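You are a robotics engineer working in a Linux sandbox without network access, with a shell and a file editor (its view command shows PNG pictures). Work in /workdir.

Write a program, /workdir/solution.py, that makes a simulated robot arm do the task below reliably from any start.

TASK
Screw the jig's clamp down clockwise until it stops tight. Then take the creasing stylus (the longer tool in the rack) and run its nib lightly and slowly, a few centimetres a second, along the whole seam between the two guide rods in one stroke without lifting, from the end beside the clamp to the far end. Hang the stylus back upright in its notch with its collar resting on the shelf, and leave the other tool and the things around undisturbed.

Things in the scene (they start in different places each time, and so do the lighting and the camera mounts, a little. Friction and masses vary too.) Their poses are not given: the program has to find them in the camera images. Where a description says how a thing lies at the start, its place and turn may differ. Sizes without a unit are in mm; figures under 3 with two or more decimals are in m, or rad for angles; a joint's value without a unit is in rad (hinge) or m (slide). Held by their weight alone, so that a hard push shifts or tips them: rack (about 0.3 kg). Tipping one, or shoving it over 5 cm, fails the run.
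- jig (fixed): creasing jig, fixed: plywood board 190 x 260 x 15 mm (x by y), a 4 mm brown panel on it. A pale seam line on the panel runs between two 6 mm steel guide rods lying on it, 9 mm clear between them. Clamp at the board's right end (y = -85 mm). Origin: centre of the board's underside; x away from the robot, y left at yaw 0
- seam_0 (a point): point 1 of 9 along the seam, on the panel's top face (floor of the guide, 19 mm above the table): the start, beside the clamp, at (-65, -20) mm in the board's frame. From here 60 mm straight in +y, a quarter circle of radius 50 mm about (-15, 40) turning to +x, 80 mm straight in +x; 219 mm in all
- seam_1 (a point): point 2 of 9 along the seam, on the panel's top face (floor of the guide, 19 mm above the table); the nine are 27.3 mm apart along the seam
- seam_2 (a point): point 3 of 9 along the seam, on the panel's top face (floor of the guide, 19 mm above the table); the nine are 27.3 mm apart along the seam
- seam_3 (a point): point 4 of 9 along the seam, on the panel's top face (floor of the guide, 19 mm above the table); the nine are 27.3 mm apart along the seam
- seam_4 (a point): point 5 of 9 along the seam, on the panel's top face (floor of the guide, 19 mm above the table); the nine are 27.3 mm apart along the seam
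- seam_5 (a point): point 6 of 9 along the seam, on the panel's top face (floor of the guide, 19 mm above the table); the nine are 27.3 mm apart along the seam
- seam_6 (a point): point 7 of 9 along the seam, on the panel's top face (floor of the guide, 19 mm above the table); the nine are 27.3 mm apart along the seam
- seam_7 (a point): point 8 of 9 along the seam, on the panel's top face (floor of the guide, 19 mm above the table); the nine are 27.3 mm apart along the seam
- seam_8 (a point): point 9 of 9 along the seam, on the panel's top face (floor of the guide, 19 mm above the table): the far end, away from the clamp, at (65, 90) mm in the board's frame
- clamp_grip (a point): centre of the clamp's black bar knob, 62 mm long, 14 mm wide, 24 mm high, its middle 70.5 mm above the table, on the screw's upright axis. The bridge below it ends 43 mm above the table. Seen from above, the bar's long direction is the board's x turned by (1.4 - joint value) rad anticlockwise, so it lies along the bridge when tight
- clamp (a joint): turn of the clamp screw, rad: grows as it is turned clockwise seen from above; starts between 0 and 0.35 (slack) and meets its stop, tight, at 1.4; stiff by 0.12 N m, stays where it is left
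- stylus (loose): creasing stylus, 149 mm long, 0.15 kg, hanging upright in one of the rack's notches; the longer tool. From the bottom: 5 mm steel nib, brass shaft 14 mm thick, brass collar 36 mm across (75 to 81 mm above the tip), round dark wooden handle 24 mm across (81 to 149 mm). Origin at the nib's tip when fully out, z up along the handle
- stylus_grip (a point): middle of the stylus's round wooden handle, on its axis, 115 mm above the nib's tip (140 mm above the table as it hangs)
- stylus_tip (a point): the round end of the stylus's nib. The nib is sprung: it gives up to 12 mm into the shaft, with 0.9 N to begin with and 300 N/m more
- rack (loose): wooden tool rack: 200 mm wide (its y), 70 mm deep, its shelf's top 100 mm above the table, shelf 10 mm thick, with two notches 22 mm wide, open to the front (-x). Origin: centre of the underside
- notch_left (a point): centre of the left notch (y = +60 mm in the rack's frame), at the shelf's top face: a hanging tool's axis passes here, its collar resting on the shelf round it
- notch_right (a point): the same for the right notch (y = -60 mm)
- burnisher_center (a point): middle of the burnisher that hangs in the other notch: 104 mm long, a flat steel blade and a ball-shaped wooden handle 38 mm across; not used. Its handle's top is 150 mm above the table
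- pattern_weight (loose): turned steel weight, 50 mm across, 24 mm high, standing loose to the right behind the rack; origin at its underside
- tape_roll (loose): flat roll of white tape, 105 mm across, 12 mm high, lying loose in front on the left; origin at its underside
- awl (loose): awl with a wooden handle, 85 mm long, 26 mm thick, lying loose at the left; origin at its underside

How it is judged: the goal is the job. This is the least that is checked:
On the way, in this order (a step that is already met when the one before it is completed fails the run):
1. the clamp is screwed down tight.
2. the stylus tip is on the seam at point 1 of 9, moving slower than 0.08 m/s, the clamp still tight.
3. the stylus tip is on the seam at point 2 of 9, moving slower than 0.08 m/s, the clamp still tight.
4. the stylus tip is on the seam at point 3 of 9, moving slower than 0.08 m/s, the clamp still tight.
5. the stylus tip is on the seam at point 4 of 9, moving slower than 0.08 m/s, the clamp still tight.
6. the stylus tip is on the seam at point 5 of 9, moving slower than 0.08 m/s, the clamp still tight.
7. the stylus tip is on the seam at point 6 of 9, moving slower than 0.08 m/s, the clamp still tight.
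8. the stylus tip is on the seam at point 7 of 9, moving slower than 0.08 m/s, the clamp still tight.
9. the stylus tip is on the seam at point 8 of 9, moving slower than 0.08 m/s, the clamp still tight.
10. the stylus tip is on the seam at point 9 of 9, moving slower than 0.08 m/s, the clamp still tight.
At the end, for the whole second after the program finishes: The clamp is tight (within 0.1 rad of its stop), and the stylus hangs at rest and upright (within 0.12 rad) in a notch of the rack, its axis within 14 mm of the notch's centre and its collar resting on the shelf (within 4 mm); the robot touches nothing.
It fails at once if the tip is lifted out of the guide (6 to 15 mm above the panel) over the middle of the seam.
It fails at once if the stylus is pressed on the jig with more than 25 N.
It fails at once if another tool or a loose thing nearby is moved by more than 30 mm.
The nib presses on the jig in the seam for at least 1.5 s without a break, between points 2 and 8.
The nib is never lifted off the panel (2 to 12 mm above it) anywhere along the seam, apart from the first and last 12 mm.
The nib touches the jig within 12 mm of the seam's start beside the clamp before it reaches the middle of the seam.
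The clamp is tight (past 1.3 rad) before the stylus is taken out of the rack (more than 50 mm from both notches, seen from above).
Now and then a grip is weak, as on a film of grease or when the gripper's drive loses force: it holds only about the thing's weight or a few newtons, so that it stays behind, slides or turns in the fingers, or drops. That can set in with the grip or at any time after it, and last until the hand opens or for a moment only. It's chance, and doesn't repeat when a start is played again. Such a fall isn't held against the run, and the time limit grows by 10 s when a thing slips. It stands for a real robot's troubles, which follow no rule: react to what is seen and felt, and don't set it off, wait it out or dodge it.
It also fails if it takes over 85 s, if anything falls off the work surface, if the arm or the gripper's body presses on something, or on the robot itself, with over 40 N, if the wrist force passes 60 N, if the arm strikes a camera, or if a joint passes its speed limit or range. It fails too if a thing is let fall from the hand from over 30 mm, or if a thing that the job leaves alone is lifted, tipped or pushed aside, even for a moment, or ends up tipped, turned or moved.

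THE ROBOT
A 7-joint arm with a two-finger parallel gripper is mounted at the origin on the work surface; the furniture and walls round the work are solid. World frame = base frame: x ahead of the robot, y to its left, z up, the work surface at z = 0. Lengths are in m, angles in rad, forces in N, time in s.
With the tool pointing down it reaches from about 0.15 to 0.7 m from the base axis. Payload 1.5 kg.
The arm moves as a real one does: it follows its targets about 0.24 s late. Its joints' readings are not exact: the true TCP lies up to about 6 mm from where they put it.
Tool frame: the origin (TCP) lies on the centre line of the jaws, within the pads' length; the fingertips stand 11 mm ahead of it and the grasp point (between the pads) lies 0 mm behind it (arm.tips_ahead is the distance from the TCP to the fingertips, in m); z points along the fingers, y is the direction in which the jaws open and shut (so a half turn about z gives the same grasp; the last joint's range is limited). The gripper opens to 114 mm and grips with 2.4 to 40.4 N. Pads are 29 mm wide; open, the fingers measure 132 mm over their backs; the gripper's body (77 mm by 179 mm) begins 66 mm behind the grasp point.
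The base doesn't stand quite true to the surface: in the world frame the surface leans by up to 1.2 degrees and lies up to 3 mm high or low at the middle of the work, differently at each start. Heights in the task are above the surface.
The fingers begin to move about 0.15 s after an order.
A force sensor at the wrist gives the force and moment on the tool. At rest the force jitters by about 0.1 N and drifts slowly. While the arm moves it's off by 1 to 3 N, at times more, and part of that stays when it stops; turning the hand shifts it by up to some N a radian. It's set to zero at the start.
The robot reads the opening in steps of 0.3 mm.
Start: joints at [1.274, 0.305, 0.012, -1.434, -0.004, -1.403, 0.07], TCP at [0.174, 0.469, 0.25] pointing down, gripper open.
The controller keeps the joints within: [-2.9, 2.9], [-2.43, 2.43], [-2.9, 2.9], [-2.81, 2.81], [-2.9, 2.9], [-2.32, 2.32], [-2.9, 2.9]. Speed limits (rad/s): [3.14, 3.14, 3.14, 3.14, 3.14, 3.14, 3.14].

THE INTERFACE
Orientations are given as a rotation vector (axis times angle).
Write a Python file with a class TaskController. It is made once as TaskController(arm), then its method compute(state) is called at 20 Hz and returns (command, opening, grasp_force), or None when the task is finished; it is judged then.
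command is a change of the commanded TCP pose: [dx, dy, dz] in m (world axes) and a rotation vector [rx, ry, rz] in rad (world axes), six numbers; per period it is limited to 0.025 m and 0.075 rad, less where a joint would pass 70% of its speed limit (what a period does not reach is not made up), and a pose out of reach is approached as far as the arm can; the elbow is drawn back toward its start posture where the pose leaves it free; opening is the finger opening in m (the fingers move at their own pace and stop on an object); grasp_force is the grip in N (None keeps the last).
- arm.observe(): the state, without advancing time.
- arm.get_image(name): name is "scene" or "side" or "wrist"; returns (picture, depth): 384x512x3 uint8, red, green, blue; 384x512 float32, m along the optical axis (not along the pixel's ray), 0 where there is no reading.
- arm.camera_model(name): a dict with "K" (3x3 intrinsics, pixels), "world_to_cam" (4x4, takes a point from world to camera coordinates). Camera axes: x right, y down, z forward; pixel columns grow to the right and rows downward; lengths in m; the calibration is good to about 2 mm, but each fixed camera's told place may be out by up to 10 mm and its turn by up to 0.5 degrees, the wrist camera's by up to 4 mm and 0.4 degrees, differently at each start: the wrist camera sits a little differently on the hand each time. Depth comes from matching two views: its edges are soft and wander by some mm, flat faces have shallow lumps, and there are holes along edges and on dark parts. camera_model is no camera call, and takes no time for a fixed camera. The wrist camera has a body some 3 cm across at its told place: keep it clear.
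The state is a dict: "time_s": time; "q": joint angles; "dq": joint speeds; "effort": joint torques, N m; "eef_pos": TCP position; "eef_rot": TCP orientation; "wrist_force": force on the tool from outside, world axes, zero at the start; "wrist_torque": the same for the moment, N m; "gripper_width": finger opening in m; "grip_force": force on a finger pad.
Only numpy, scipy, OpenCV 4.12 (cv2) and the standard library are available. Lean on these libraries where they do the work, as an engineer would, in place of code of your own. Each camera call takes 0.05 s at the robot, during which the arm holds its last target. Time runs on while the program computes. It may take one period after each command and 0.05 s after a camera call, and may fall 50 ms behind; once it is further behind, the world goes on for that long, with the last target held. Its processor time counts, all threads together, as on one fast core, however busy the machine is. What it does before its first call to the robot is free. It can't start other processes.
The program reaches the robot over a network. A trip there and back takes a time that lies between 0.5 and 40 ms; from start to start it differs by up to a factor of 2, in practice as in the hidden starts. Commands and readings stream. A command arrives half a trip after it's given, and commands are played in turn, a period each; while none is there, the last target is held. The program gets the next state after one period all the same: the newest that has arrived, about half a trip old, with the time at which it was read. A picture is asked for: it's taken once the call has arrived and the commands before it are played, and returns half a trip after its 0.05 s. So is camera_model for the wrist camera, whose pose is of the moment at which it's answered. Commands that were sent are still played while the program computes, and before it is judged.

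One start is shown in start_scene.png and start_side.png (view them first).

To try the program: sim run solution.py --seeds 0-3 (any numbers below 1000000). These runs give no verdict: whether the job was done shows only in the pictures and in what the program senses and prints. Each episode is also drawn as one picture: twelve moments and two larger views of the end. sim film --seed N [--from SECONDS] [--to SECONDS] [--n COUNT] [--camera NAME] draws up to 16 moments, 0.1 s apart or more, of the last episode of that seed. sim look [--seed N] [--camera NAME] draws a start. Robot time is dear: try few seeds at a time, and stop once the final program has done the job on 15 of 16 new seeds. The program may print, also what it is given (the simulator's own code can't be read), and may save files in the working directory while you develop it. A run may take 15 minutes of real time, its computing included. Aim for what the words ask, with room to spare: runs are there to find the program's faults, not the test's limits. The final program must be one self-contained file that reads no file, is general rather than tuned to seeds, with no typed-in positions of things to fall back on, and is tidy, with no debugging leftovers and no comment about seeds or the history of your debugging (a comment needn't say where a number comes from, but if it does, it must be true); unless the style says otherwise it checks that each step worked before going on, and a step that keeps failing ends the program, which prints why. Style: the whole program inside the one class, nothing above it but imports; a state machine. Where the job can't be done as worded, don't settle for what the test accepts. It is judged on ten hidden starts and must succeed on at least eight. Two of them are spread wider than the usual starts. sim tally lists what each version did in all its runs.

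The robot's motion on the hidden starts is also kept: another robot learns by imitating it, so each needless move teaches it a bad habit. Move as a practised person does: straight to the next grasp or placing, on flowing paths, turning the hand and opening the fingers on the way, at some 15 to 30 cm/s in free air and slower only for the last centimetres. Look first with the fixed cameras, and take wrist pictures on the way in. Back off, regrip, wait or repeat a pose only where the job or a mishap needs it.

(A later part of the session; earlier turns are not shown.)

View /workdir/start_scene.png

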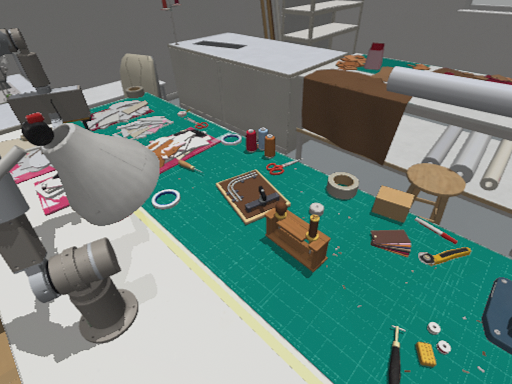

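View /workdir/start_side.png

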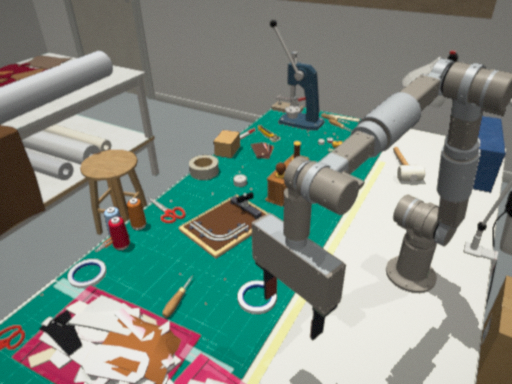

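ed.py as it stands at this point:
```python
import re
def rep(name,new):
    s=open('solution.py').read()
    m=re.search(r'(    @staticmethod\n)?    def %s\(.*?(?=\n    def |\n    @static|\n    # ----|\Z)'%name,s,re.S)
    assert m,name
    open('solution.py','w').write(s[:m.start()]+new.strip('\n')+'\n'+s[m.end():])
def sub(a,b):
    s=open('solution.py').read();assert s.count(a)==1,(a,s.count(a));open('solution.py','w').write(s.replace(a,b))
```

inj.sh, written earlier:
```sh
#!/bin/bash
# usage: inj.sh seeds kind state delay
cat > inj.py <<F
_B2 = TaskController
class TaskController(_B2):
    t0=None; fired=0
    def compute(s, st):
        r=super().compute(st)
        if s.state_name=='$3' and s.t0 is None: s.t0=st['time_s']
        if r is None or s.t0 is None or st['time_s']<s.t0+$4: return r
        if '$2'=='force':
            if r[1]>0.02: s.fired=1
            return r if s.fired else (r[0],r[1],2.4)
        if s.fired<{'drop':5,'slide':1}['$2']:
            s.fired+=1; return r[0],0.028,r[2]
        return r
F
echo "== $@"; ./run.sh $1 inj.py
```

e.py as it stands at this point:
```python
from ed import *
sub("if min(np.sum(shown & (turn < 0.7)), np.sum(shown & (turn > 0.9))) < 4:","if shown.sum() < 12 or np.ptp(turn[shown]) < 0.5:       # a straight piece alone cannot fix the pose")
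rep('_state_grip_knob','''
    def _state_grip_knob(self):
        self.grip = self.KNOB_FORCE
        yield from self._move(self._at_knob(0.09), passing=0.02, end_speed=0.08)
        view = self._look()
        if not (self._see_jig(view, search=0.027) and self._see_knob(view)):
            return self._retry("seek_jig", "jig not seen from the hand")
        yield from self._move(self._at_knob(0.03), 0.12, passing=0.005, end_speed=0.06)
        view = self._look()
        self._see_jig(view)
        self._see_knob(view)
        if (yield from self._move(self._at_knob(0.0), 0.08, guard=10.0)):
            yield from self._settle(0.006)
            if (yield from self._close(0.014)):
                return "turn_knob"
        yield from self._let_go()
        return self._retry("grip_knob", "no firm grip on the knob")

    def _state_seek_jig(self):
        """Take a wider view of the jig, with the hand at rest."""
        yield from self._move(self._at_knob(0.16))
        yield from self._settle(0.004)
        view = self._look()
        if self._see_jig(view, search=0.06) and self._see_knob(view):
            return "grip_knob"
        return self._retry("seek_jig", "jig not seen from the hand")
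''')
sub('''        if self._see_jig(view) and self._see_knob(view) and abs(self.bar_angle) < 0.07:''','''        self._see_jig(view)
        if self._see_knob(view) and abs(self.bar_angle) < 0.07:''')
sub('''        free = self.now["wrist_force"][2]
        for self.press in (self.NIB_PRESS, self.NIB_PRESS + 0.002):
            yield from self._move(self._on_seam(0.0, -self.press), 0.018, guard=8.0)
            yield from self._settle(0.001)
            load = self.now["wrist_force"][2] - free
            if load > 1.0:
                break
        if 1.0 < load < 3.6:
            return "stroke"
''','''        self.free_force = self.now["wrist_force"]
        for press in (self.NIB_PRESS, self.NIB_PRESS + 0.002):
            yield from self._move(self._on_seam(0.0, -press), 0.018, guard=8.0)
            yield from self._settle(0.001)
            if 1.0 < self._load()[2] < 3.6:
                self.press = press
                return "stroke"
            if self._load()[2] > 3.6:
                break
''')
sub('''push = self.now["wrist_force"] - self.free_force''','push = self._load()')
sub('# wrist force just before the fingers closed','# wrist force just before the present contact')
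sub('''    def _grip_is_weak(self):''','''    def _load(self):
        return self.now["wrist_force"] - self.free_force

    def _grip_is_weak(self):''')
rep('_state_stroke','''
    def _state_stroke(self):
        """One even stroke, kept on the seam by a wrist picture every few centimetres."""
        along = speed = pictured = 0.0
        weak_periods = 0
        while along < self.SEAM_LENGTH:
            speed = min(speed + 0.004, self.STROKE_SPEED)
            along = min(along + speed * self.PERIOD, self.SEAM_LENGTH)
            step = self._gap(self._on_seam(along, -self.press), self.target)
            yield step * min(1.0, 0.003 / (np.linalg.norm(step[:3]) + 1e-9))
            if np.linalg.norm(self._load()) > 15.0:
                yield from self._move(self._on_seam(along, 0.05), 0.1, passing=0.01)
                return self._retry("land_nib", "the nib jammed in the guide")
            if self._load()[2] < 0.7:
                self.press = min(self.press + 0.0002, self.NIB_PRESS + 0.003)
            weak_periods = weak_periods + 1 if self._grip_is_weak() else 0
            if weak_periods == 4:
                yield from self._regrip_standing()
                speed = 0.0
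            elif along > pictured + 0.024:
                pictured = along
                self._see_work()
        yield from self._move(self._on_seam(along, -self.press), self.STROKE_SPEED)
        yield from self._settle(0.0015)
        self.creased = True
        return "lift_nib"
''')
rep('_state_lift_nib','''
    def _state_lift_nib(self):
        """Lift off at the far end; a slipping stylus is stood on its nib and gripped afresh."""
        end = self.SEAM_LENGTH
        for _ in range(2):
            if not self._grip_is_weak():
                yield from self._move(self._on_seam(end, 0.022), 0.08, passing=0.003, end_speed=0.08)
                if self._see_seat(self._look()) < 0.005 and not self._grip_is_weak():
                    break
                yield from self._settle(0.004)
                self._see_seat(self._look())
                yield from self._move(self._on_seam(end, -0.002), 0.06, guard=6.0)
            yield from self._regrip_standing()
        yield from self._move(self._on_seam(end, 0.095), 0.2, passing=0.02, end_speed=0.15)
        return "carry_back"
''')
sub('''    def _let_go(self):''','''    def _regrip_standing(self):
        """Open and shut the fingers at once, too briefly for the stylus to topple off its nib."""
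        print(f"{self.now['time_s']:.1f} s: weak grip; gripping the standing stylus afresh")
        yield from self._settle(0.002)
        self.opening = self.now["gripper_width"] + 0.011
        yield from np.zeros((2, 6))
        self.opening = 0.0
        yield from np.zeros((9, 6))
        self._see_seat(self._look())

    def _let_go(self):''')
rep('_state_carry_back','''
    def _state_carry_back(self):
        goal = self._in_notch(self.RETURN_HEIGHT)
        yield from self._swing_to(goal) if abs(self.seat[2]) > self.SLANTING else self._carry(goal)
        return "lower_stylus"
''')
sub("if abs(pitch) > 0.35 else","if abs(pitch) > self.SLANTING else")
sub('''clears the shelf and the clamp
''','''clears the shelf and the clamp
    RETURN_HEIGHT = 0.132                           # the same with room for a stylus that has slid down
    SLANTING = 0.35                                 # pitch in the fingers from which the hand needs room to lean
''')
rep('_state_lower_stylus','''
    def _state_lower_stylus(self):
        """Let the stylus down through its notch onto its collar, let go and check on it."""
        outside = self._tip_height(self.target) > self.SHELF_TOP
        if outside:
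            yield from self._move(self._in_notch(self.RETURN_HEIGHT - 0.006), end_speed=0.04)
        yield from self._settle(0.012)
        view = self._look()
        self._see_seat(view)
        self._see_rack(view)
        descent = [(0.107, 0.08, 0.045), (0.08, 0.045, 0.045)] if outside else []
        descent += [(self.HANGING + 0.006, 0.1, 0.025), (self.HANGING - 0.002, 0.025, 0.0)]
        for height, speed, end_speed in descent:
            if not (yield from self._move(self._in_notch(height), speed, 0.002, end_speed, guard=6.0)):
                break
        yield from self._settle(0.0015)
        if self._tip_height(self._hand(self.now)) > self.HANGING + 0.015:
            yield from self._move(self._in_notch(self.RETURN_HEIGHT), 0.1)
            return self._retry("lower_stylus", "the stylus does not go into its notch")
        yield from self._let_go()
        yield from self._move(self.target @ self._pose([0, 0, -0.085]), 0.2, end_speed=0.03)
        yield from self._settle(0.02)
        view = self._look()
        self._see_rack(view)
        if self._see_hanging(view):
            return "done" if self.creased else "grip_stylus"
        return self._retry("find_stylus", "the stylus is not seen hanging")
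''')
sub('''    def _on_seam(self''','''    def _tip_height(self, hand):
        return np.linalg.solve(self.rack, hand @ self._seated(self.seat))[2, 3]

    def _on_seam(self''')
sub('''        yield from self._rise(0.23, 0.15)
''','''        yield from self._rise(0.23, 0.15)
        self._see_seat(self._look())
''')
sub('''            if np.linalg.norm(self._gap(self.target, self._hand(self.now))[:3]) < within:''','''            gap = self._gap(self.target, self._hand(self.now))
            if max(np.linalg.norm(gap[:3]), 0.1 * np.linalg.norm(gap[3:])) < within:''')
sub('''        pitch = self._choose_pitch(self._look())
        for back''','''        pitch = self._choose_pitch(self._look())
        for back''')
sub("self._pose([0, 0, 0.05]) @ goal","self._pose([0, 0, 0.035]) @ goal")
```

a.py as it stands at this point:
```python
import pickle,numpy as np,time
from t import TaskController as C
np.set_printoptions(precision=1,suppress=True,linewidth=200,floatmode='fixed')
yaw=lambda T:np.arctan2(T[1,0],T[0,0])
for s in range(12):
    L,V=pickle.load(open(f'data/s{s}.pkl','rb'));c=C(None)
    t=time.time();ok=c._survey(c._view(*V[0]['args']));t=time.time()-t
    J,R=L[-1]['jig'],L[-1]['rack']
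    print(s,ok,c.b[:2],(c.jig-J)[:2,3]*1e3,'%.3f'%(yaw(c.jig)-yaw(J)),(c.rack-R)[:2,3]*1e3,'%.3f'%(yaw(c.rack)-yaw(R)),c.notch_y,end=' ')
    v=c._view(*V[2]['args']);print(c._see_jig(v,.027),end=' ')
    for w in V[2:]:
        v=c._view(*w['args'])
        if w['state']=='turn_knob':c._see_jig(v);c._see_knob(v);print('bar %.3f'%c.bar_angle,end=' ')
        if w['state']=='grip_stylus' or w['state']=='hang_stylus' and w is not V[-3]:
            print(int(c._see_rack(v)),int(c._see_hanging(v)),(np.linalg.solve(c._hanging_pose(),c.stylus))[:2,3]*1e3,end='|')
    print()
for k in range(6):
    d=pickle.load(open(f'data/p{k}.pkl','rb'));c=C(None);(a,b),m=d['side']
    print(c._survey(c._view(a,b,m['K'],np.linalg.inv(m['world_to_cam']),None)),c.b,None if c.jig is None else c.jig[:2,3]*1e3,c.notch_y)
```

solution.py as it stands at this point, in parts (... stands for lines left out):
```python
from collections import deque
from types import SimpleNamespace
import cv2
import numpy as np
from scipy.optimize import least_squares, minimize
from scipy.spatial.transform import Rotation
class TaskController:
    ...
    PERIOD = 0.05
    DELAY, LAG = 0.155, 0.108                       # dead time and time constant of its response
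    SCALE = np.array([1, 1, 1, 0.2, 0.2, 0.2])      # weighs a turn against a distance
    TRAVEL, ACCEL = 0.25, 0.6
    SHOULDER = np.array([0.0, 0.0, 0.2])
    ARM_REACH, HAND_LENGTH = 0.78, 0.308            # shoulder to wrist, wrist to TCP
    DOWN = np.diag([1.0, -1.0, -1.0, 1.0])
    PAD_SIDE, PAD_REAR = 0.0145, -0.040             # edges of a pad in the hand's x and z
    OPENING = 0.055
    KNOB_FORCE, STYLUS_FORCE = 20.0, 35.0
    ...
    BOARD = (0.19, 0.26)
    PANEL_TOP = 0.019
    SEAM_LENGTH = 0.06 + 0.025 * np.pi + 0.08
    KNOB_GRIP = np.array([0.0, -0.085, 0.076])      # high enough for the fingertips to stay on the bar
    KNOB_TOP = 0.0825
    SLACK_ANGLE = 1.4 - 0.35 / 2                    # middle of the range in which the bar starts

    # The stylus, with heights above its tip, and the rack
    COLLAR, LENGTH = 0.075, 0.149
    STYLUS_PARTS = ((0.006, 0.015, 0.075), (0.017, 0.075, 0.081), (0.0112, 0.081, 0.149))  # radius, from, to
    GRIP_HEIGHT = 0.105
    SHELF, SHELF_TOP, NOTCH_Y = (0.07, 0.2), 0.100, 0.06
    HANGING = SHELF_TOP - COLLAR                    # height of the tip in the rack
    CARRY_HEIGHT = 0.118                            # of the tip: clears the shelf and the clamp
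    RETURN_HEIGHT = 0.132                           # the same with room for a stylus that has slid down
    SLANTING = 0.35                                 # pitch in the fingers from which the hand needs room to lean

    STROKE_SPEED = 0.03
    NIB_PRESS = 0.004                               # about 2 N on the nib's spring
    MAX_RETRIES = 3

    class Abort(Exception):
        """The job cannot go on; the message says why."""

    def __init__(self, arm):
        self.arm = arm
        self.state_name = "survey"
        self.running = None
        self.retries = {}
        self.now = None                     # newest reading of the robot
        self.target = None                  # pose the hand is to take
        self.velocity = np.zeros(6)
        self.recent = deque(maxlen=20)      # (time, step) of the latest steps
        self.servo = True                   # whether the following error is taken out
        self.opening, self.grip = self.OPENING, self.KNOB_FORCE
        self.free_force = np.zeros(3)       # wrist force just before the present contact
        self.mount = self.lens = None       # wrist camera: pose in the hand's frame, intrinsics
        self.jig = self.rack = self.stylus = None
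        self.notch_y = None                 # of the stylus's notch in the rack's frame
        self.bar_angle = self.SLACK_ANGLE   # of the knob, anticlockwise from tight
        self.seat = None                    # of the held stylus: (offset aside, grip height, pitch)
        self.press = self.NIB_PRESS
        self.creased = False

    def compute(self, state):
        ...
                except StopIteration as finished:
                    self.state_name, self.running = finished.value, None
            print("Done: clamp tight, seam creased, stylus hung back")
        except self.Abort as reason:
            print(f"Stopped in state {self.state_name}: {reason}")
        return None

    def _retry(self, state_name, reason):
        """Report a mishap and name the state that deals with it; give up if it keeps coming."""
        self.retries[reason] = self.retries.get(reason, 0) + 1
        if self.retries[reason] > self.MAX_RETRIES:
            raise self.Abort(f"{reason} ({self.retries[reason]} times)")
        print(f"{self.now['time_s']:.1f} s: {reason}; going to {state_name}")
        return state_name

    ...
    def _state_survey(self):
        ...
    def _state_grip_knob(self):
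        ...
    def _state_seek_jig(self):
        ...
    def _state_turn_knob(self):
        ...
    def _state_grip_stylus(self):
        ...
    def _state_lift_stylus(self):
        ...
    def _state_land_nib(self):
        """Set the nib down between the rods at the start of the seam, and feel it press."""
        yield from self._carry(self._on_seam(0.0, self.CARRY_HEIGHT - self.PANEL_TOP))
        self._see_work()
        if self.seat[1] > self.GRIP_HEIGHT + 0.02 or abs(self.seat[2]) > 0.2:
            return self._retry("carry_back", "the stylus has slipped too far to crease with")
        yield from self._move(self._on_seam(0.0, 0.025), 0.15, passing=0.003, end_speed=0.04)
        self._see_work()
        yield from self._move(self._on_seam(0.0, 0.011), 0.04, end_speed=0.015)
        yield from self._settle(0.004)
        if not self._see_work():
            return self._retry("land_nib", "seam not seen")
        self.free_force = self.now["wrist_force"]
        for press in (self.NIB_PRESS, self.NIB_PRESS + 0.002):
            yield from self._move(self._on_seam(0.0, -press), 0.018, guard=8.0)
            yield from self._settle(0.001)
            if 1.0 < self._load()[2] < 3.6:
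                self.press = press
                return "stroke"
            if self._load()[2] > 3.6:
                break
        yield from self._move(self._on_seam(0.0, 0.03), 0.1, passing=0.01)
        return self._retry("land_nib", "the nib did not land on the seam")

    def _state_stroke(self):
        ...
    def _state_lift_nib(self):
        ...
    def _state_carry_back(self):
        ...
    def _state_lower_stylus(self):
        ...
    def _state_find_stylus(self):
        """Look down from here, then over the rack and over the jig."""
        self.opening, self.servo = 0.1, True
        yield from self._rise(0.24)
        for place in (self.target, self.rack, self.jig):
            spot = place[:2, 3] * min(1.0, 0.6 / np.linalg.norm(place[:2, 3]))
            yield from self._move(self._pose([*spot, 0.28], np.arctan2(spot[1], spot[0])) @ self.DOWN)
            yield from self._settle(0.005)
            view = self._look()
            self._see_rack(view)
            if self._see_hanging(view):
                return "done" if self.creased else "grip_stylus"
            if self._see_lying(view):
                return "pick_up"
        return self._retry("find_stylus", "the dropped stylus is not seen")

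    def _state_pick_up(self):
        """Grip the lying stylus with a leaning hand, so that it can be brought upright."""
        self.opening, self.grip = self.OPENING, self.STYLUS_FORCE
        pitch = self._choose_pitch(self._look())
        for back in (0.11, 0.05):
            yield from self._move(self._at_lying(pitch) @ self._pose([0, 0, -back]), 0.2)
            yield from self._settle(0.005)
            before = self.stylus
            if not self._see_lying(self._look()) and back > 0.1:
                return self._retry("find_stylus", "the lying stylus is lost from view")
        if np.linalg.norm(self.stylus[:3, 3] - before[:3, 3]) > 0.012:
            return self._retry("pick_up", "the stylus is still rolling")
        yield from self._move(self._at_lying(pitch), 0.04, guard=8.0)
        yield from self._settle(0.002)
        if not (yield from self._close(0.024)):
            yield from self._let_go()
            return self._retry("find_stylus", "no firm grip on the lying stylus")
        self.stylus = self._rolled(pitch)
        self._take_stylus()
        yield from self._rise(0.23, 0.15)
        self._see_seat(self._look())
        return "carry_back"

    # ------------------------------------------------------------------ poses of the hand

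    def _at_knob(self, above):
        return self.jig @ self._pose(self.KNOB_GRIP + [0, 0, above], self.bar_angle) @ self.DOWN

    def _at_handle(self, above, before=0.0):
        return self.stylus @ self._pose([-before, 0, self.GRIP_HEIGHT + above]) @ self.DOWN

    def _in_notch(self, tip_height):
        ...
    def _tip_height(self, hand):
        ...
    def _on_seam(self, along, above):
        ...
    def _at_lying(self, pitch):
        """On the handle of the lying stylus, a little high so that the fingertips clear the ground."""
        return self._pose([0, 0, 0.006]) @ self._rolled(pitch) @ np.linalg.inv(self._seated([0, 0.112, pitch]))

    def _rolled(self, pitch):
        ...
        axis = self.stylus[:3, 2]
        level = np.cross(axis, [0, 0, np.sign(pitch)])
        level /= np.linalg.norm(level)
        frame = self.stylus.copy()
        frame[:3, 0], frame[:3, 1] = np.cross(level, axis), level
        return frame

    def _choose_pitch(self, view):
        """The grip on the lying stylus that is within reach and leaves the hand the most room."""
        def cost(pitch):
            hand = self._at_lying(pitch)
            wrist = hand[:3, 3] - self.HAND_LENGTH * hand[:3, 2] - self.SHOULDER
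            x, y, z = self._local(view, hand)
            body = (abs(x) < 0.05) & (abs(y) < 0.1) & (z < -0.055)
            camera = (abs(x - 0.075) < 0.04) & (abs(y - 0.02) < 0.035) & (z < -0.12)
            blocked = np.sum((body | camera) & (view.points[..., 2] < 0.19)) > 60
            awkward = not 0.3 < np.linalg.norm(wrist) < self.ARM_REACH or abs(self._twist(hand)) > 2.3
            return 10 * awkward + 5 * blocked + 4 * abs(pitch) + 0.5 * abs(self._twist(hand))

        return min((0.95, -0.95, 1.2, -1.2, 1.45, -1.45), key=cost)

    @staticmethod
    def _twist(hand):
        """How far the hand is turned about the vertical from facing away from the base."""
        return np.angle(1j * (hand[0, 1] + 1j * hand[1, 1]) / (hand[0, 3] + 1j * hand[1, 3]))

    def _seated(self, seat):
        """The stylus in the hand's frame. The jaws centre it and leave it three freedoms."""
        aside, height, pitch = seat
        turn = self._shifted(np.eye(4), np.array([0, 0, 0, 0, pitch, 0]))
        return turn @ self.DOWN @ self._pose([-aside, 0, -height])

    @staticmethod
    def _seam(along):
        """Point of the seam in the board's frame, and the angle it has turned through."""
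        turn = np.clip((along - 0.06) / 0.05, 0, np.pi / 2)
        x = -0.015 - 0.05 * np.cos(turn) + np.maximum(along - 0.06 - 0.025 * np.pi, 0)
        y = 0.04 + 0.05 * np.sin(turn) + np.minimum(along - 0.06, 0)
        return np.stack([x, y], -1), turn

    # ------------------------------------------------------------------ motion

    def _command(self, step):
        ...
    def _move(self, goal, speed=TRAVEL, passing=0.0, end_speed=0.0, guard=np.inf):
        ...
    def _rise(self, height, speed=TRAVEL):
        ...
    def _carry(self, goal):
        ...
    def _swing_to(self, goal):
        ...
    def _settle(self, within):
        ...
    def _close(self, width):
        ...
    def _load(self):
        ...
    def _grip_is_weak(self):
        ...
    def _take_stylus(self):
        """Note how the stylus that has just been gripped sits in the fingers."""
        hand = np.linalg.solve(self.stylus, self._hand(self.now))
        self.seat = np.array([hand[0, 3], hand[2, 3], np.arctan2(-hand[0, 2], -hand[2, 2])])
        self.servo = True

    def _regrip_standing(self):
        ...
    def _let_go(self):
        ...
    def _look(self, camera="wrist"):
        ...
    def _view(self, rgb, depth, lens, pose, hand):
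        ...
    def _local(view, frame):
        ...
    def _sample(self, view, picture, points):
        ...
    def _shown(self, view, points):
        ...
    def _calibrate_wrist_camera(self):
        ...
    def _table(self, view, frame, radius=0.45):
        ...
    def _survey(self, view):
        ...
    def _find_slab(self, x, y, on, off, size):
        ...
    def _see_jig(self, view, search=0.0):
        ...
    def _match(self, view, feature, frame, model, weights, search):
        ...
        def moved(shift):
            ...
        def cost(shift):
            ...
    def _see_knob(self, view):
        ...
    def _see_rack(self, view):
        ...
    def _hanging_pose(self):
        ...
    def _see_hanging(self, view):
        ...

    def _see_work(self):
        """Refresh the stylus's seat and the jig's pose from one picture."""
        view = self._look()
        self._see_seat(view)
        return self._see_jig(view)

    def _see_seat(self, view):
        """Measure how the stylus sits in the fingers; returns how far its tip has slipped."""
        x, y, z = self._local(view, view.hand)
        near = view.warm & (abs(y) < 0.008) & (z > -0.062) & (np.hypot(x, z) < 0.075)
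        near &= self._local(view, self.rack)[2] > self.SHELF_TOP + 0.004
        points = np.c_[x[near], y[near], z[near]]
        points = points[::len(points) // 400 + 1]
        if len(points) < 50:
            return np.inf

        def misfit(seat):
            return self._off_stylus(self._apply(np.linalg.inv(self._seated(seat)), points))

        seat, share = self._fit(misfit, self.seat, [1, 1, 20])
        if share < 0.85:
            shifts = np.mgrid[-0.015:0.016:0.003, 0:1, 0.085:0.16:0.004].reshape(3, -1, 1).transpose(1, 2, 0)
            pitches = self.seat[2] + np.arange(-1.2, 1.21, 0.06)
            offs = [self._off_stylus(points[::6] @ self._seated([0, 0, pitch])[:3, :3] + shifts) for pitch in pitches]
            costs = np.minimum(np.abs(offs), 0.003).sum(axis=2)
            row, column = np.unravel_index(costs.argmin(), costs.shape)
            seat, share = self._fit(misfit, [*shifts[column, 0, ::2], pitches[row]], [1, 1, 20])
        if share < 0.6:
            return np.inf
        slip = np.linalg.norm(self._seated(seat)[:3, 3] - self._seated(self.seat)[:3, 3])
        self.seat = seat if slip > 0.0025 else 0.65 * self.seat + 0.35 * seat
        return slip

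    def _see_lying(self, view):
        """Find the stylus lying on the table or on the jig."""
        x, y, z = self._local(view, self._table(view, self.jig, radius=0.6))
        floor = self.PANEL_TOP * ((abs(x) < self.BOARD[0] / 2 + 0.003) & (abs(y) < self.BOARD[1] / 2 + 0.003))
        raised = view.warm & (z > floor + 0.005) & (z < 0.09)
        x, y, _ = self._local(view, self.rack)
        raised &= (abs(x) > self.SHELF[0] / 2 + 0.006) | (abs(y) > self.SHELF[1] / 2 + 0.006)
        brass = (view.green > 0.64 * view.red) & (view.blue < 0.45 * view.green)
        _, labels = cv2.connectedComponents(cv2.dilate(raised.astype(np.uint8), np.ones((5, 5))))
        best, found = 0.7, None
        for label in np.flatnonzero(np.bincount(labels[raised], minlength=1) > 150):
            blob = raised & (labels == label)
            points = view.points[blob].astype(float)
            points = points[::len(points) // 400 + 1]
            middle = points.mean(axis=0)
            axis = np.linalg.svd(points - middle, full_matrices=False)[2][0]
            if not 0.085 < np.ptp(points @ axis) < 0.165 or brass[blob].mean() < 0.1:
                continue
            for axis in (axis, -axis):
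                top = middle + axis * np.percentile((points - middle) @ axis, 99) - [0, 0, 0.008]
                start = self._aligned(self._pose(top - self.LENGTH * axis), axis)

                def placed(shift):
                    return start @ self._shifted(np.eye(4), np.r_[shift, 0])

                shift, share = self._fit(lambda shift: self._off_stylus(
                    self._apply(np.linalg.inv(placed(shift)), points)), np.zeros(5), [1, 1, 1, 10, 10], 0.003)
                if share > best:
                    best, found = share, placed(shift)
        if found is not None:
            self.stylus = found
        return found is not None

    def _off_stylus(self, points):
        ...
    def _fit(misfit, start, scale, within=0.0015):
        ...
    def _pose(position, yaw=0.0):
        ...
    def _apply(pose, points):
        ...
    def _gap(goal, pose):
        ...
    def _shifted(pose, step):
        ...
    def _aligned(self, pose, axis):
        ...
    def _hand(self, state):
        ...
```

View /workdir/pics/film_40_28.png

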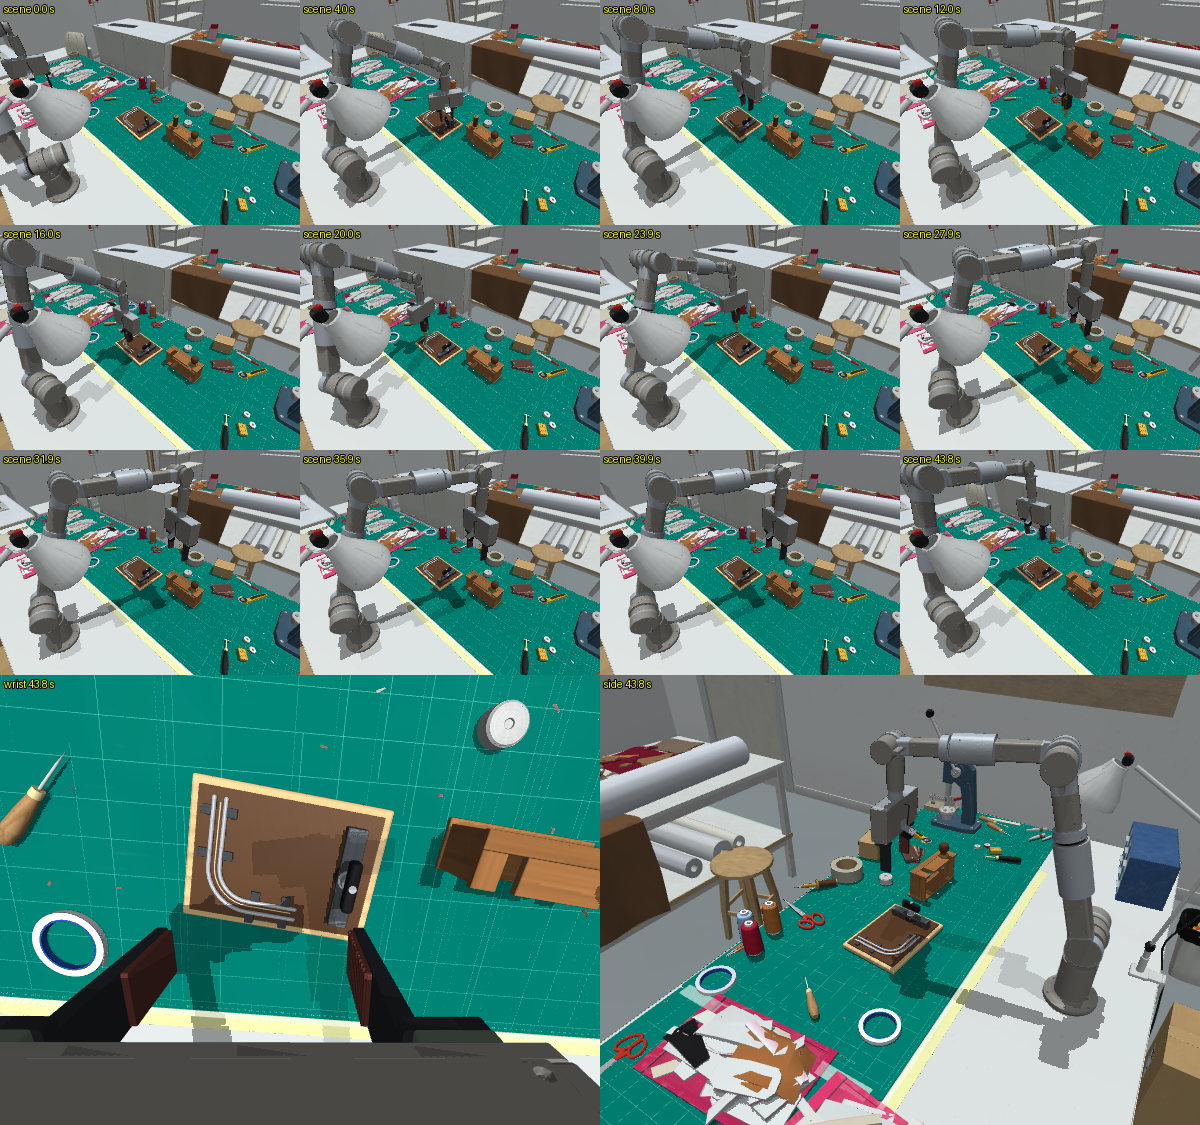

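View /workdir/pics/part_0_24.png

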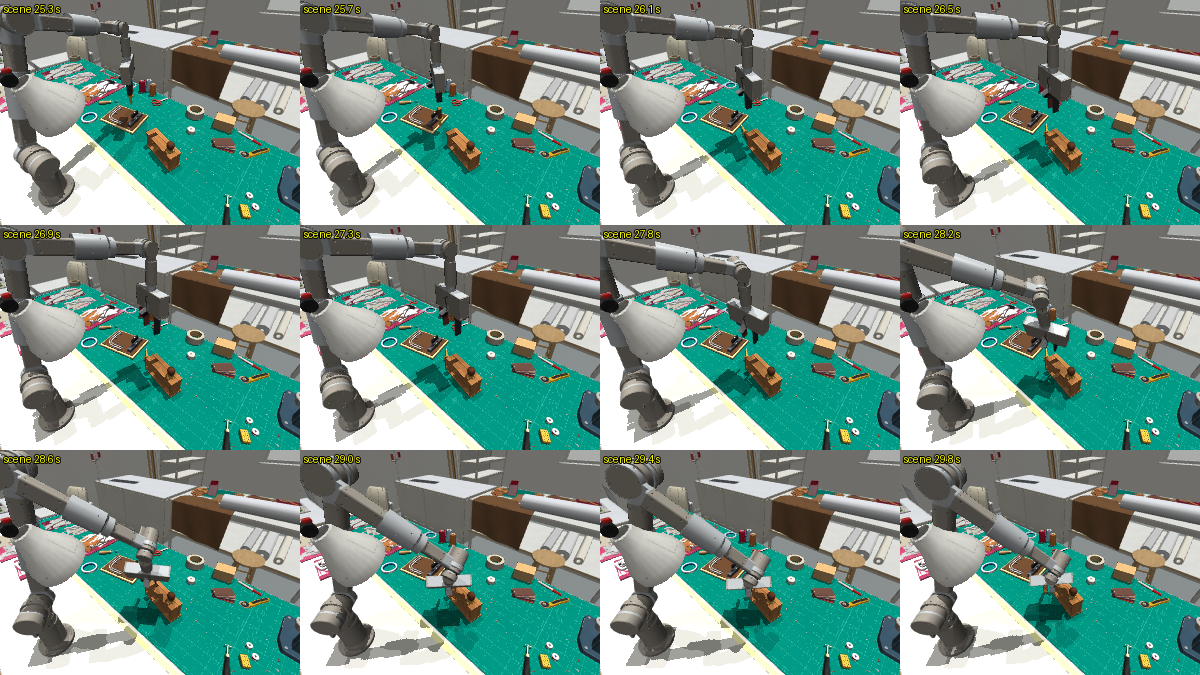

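```bash
cd /workdir; cat > e.py <<'E'
from ed import *
rep('_choose_pitch','''
    def _choose_pitch(self, view):
        """The grip on the lying stylus that is within reach and has room for the hand on its way in."""
        seen = view.points[::2, ::2][view.points[::2, ::2, 2] < 0.19]
        seen = seen[self._off_stylus(self._apply(np.linalg.inv(self.stylus), seen)) > 0.008]
        rack = np.mgrid[-0.035:0.036:0.007, -0.1:0.101:0.008, 0:0.101:0.01].reshape(3, -1).T
        things = np.vstack([seen, self._apply(self.rack, rack)])
        options = []
        for pitch in (0.95, -0.95, 1.2, -1.2, 1.45, -1.45):
            hand = self._at_lying(pitch)
            x, y, z = self._apply(np.linalg.inv(hand), things).T
            fingers = (abs(x) < 0.018) & (abs(y) < 0.04) & (z < 0.011) & (things[:, 2] > hand[2, 3] - 0.008)
            body = (abs(x) < 0.046) & (abs(y) < 0.098) & (z < -0.058)
            camera = (abs(x - 0.075) < 0.04) & (abs(y - 0.02) < 0.035) & (z < -0.12)
            stretch = np.linalg.norm(hand[:3, 3] - self.HAND_LENGTH * hand[:3, 2] - self.SHOULDER)
            twist = abs(self._twist(hand))
            if np.sum(fingers | body | camera) < 8 and 0.3 < stretch < self.ARM_REACH and twist < 2.3:
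                options.append((8 * abs(pitch) + twist, pitch))
        if not options:
            raise self.Abort("the dropped stylus lies where the hand cannot get at it safely")
        return min(options)[1]
''')
rep('_state_pick_up','''
    def _state_pick_up(self):
        """Grip the lying stylus with a leaning hand, so that it can be brought upright."""
        self.opening, self.grip = self.OPENING, self.STYLUS_FORCE
        view = self._look()
        self._see_lying(view)
        pitch = self._choose_pitch(view)
        start = self._at_lying(pitch) @ self._pose([0, 0, -0.11])
        yield from self._move(self._pose([0, 0, 0.24 - start[2, 3]]) @ start, passing=0.02, end_speed=0.1)
        for back, speed in ((0.11, 0.15), (0.05, 0.08), (0.0, 0.03)):
            if not (yield from self._move(self._at_lying(pitch) @ self._pose([0, 0, -back]), speed, guard=7.0)):
                break
            yield from self._settle(0.003)
            if back:
                self._see_lying(self._look())
        if np.linalg.norm(self._gap(self._at_lying(pitch), self.target)[:3]) < 0.006:
            if (yield from self._close(0.024)):
                self.stylus = self._rolled(pitch)
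                self._take_stylus()
                yield from self._rise(0.23, 0.15)
                self._see_seat(self._look())
                return "carry_back"
        yield from self._let_go()
        yield from self._move(self.target @ self._pose([0, 0, -0.05]), 0.1, passing=0.01)
        return self._retry("find_stylus", "no firm grip on the lying stylus")
''')
sub('''        return self._retry("find_stylus", "the dropped stylus is not seen")''','''        return self._retry("find_stylus", "the dropped stylus is not seen", limit=1)''')
sub('def _retry(self, state_name, reason):','def _retry(self, state_name, reason, limit=3):')
sub('> self.MAX_RETRIES:','> limit:')
sub('    MAX_RETRIES = 3\n','')
sub('''        if self.seat[1] > self.GRIP_HEIGHT + 0.02 or abs(self.seat[2]) > 0.2:
''','''        if (self.seat[1] > self.TOP_GRIP or abs(self.seat[2]) > 0.2) and not self._grip_is_weak():
''')
sub('''    GRIP_HEIGHT = 0.105
''','''    GRIP_HEIGHT = 0.105
    TOP_GRIP = 0.135                                # gripped above this, it can also tilt across the jaws
''')
sub('''            if 1.0 < self._load()[2] < 3.6:''','''            if 1.0 < self._load()[2] < 3.6 or self._grip_is_weak():''')
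sub('''                speed = 0.0
''','''                speed, weak_periods = 0.0, 5 * self._grip_is_weak()
''')
sub('(offset aside, grip height, pitch)','(offset aside, grip height, pitch, roll)')
sub('self._seated([0, 0.112, pitch])','self._seated([0, 0.112, pitch, 0])')
rep('_seated','''
    def _seated(self, seat):
        """The stylus in the hand's frame; the jaws hold it in their middle."""
        aside, height, pitch, roll = seat
        turn = self._shifted(np.eye(4), np.array([0, 0, 0, roll, pitch, 0]))
        return turn @ self.DOWN @ self._pose([-aside, 0, -height])
''')
sub('np.arctan2(-hand[0, 2], -hand[2, 2])])','np.arctan2(-hand[0, 2], -hand[2, 2]), 0.0])')
rep('_see_seat','''
    def _see_seat(self, view):
        """Measure how the stylus sits in the fingers; returns how far its tip has slipped."""
        x, y, z = self._local(view, view.hand)
        clear = view.warm & (z > -0.062) & (self._local(view, self.rack)[2] > self.SHELF_TOP + 0.004)
        between = clear & (abs(y) < 0.008) & (np.hypot(x, z) < 0.075)
        if between.sum() < 50:
            return np.inf
        points = self._thinned(np.c_[x[between], y[between], z[between]])

        def misfit(seat):
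            seat = np.pad(seat, (0, 4 - len(seat)))
            return self._off_stylus(self._apply(np.linalg.inv(self._seated(seat)), points))

        seat, share = self._fit(misfit, self.seat[:3], [1, 1, 20])
        if share < 0.85:
            seat, share = self._fit(misfit, self._guess_seat(points[::6]), [1, 1, 20])
        seat = np.r_[seat, 0.0]
        if seat[1] > self.TOP_GRIP:
            whole = between | clear & (z > 0.014) & (z < 0.085) & (np.hypot(x, y) < 0.05)
            points = self._thinned(np.c_[x[whole], y[whole], z[whole]])
            seat, share = self._fit(misfit, seat, [1, 1, 20, 20])
        if share < 0.6:
            return np.inf
        slip = np.linalg.norm(self._seated(seat)[:3, 3] - self._seated(self.seat)[:3, 3])
        self.seat = seat if slip > 0.0025 else 0.65 * self.seat + 0.35 * seat
        return slip

    def _guess_seat(self, points):
        """Offset, grip height and pitch, from a coarse grid, that best fit points in the hand's frame."""
        shifts = np.mgrid[-0.015:0.016:0.003, 0:1, 0.085:0.16:0.004].reshape(3, -1).T
        pitches = self.seat[2] + np.arange(-1.2, 1.21, 0.06)
        turned = np.array([points @ self._seated([0, 0, pitch, 0])[:3, :3] for pitch in pitches])
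        costs = np.minimum(abs(self._off_stylus(turned[:, None] + shifts[:, None])), 0.003).sum(axis=2)
        row, column = np.unravel_index(costs.argmin(), costs.shape)
        return shifts[column, 0], shifts[column, 2], pitches[row]
''')
sub('''            points = view.points[blob].astype(float)
            points = points[::len(points) // 400 + 1]
''','''            points = self._thinned(view.points[blob])
''')
sub('''    @staticmethod
    def _fit(''','''    @staticmethod
    def _thinned(points):
        return points[::len(points) // 400 + 1].astype(float)

    @staticmethod
    def _fit(''')
E
python e.py; cat > a.py <<'E'
import pickle,numpy as np,time,cv2
from solution import TaskController as C
np.set_printoptions(precision=1,suppress=True,linewidth=200,floatmode='fixed')
def load(w):
    c=C(None)
    for k,v in w['pre'].items(): setattr(c,k,v)
    if c.seat is not None and len(c.seat)==3: c.seat=np.r_[c.seat,0]
    return c,c._view(*w['args'])
ims=[]
for s in (26,27):
    L,V=pickle.load(open(f'data/s{s}.pkl','rb'))
    for w in V[8:13]:
        c,v=load(w);t=time.time();print(s,c._see_seat(v),c.seat*1e3,time.time()-t)
        im=cv2.resize(w['args'][0][...,::-1],None,fx=3,fy=3);T=np.linalg.inv(v.pose)@v.hand@c._seated(c.seat)
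        for r,z in((.0025,0),(.018,.081),(.0125,.149)):
            a=np.linspace(0,6.28,20);p=c._apply(T,np.c_[r*np.cos(a),r*np.sin(a),a*0+z])@v.lens.T
            for q in p[:,:2]/p[:,2:]: cv2.circle(im,(q*3+1).astype(int),1,(255,0,255),-1)
        ims.append(im[480:900,550:900])
cv2.imwrite('o1.png',np.vstack([np.hstack(ims[:5]),np.hstack(ims[5:])]))
for s in (18,19,25):
    L,V=pickle.load(open(f'data/s{s}.pkl','rb'))
    w=[w for w in V if w['state']=='pick_up'][0];c,v=load(w);print(c._see_lying(v),end=' ')
    try: print(s,c._choose_pitch(v))
    except c.Abort as e: print(s,e)
E
python a.py
```

View /workdir/o1.png

```text
26 5.3563736073461794e-05 [  0.1 104.2   3.3   0.0] 0.012310981750488281
26 0.05249761971521498 [  -0.9  144.1  -86.3 -266.8] 0.07940316200256348
26 0.03897060529062149 [  -0.6  144.2  -88.1 -270.1] 0.05112433433532715
26 0.038426538051315684 [  -0.6  144.1  -87.7 -268.1] 0.04682493209838867
26 0.038604770752916955 [  -0.8  144.1  -96.2 -267.3] 0.042273759841918945
27 0.0017214591485703757 [  0.1 102.9  -1.7   0.0] 0.008010625839233398
27 0.05544974391587369 [   4.7  145.7   91.2 -281.2] 0.07200264930725098
27 0.0411092947392238 [   4.4  145.7  103.1 -279.2] 0.04768085479736328
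27 0.040615915892047785 [   4.5  145.8  104.1 -276.2] 0.054277896881103516
27 0.04067337969305332 [   4.4  145.7   96.4 -275.3] 0.04999876022338867
True 18 1.45
True 19 -0.95
True 25 the dropped stylus lies where the hand cannot get at it safely
```

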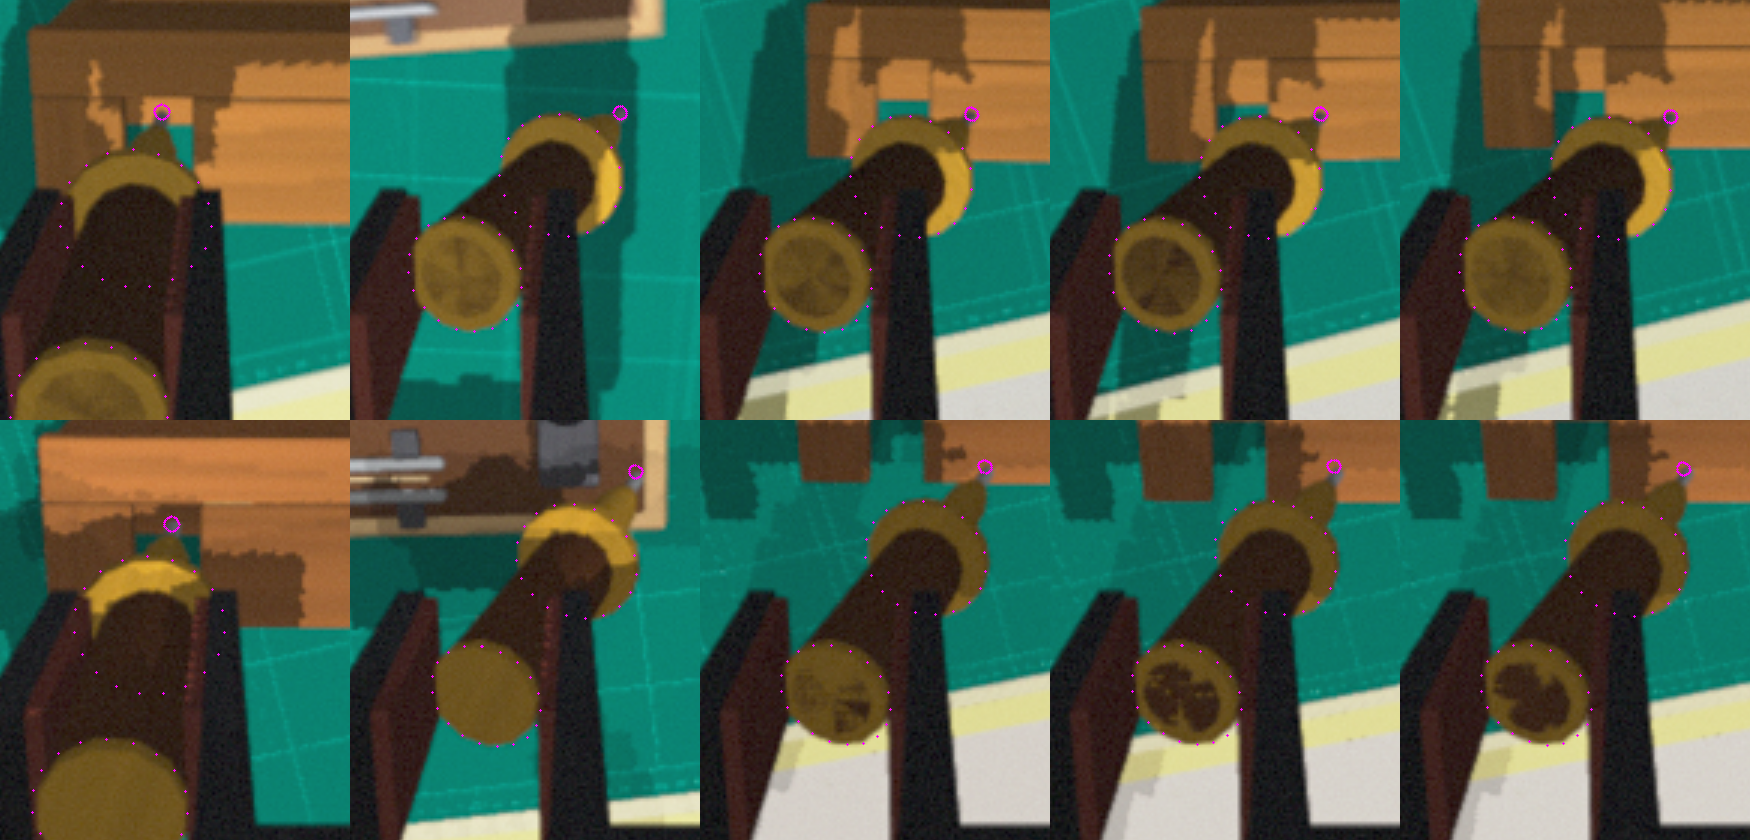

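```bash
cd /workdir; ./inj.sh 26-27 drop land_nib 0.3; sed -i "s/'drop':5,/'drop':5,'fall':8,/" inj.sh; ./inj.sh 29-30 fall land_nib 0.6; ./inj.sh 24 drop carry_back 1.3; ./inj.sh 31 fall carry_back 0.5; sim tally | tail -5
```

```text
== 26-27 drop land_nib 0.3
seed 26: ran (53.53 s, 0.23 s of it while the program computed)
  peaks : {'wrist_N': 6.27, 'joint_speed': 0.71}
    survey@0.0 grip_knob@0.3 turn_knob@5.2 grip_stylus@7.7 lift_stylus@11.0 land_nib@11.9 12.9 s: the stylus has left the fingers; going to find_stylus
    find_stylus@12.9 pick_up@13.9 carry_back@21.7 lower_stylus@25.5 grip_stylus@29.3 lift_stylus@33.0 land_nib@33.9 stroke@37.7 lift_nib@45.8 carry_back@46.5 lower_stylus@48.6 Done: clamp tight, seam creased, stylus hung back
    done@52.1 
seed 27: ran (44.5 s, 0.45 s of it while the program computed)
  peaks : {'wrist_N': 14.12, 'joint_speed': 0.39}
    survey@0.0 grip_knob@0.3 turn_knob@4.9 grip_stylus@7.7 lift_stylus@11.2 land_nib@12.1 14.0 s: the stylus has slipped too far to crease with; going to carry_back
    carry_back@14.0 lower_stylus@16.1 grip_stylus@19.9 lift_stylus@22.4 land_nib@23.3 stroke@27.6 lift_nib@35.7 carry_back@36.4 lower_stylus@38.9 Done: clamp tight, seam creased, stylus hung back
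    done@43.1 
2 run
== 29-30 fall land_nib 0.6
seed 29: ran (17.99 s, 0.34 s of it while the program computed)
  peaks : {'wrist_N': 16.42, 'joint_speed': 0.35}
    survey@0.0 grip_knob@0.3 turn_knob@5.1 grip_stylus@7.8 lift_stylus@11.0 land_nib@11.9 13.4 s: the stylus has left the fingers; going to find_stylus
    find_stylus@13.4 Stopped in state pick_up: the dropped stylus lies where the hand cannot get at it safely
    pick_up@16.5 
seed 30: ran (26.17 s, 0.7 s of it while the program computed)
  peaks : {'wrist_N': 7.45, 'joint_speed': 0.37}
    survey@0.0 grip_knob@0.3 3.2 s: jig not seen from the hand; going to seek_jig
    seek_jig@3.2 grip_knob@4.3 turn_knob@7.2 grip_stylus@9.9 lift_stylus@13.4 land_nib@14.3 15.8 s: the stylus has left the fingers; going to find_stylus
    find_stylus@15.8 20.6 s: the dropped stylus is not seen; going to find_stylus
    Stopped in state find_stylus: the dropped stylus is not seen (2 times)
2 run
== 24 drop carry_back 1.3
seed 24: ran (28.31 s, 0.23 s of it while the program computed)
  peaks : {'wrist_N': 7.5, 'joint_speed': 0.36}
    survey@0.0 grip_knob@0.3 turn_knob@4.6 grip_stylus@7.1 lift_stylus@10.4 land_nib@11.4 stroke@15.2 lift_nib@23.4 carry_back@24.1 26.0 s: the stylus has left the fingers; going to find_stylus
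    find_stylus@26.0 Stopped in state pick_up: the dropped stylus lies where the hand cannot get at it safely
    pick_up@26.9 
1 run
== 31 fall carry_back 0.5
seed 31: ran (48.39 s, 0.29 s of it while the program computed)
  peaks : {'wrist_N': 15.57, 'joint_speed': 0.54}
    survey@0.0 grip_knob@0.3 turn_knob@4.8 grip_stylus@7.4 lift_stylus@10.9 11.1 s: the grip on the stylus gives way; going to lower_stylus
    lower_stylus@11.1 grip_stylus@13.5 lift_stylus@15.7 land_nib@16.6 stroke@20.6 lift_nib@28.8 carry_back@29.4 30.8 s: the stylus has left the fingers; going to find_stylus
    find_stylus@30.8 pick_up@31.9 carry_back@39.4 lower_stylus@42.5 Done: clamp tight, seam creased, stylus hung back
    done@47.0 
1 run
version 14, dev.py: 2 runs, on seeds 26-27; peak wrist force 14 N, highest fall 109 mm, largest shift of a thing to be left alone 0 mm
version 15, dev.py: 2 runs, on seeds 29-30; peak wrist force 16 N, highest fall 172 mm, largest shift of a thing to be left alone 2 mm
version 16, dev.py: 1 runs, on seeds 24; peak wrist force 8 N, highest fall 100 mm, largest shift of a thing to be left alone 2 mm
version 17, dev.py: 1 runs, on seeds 31; peak wrist force 16 N, highest fall 96 mm, largest shift of a thing to be left alone 2 mm
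The program as it stands hasn't run.
```

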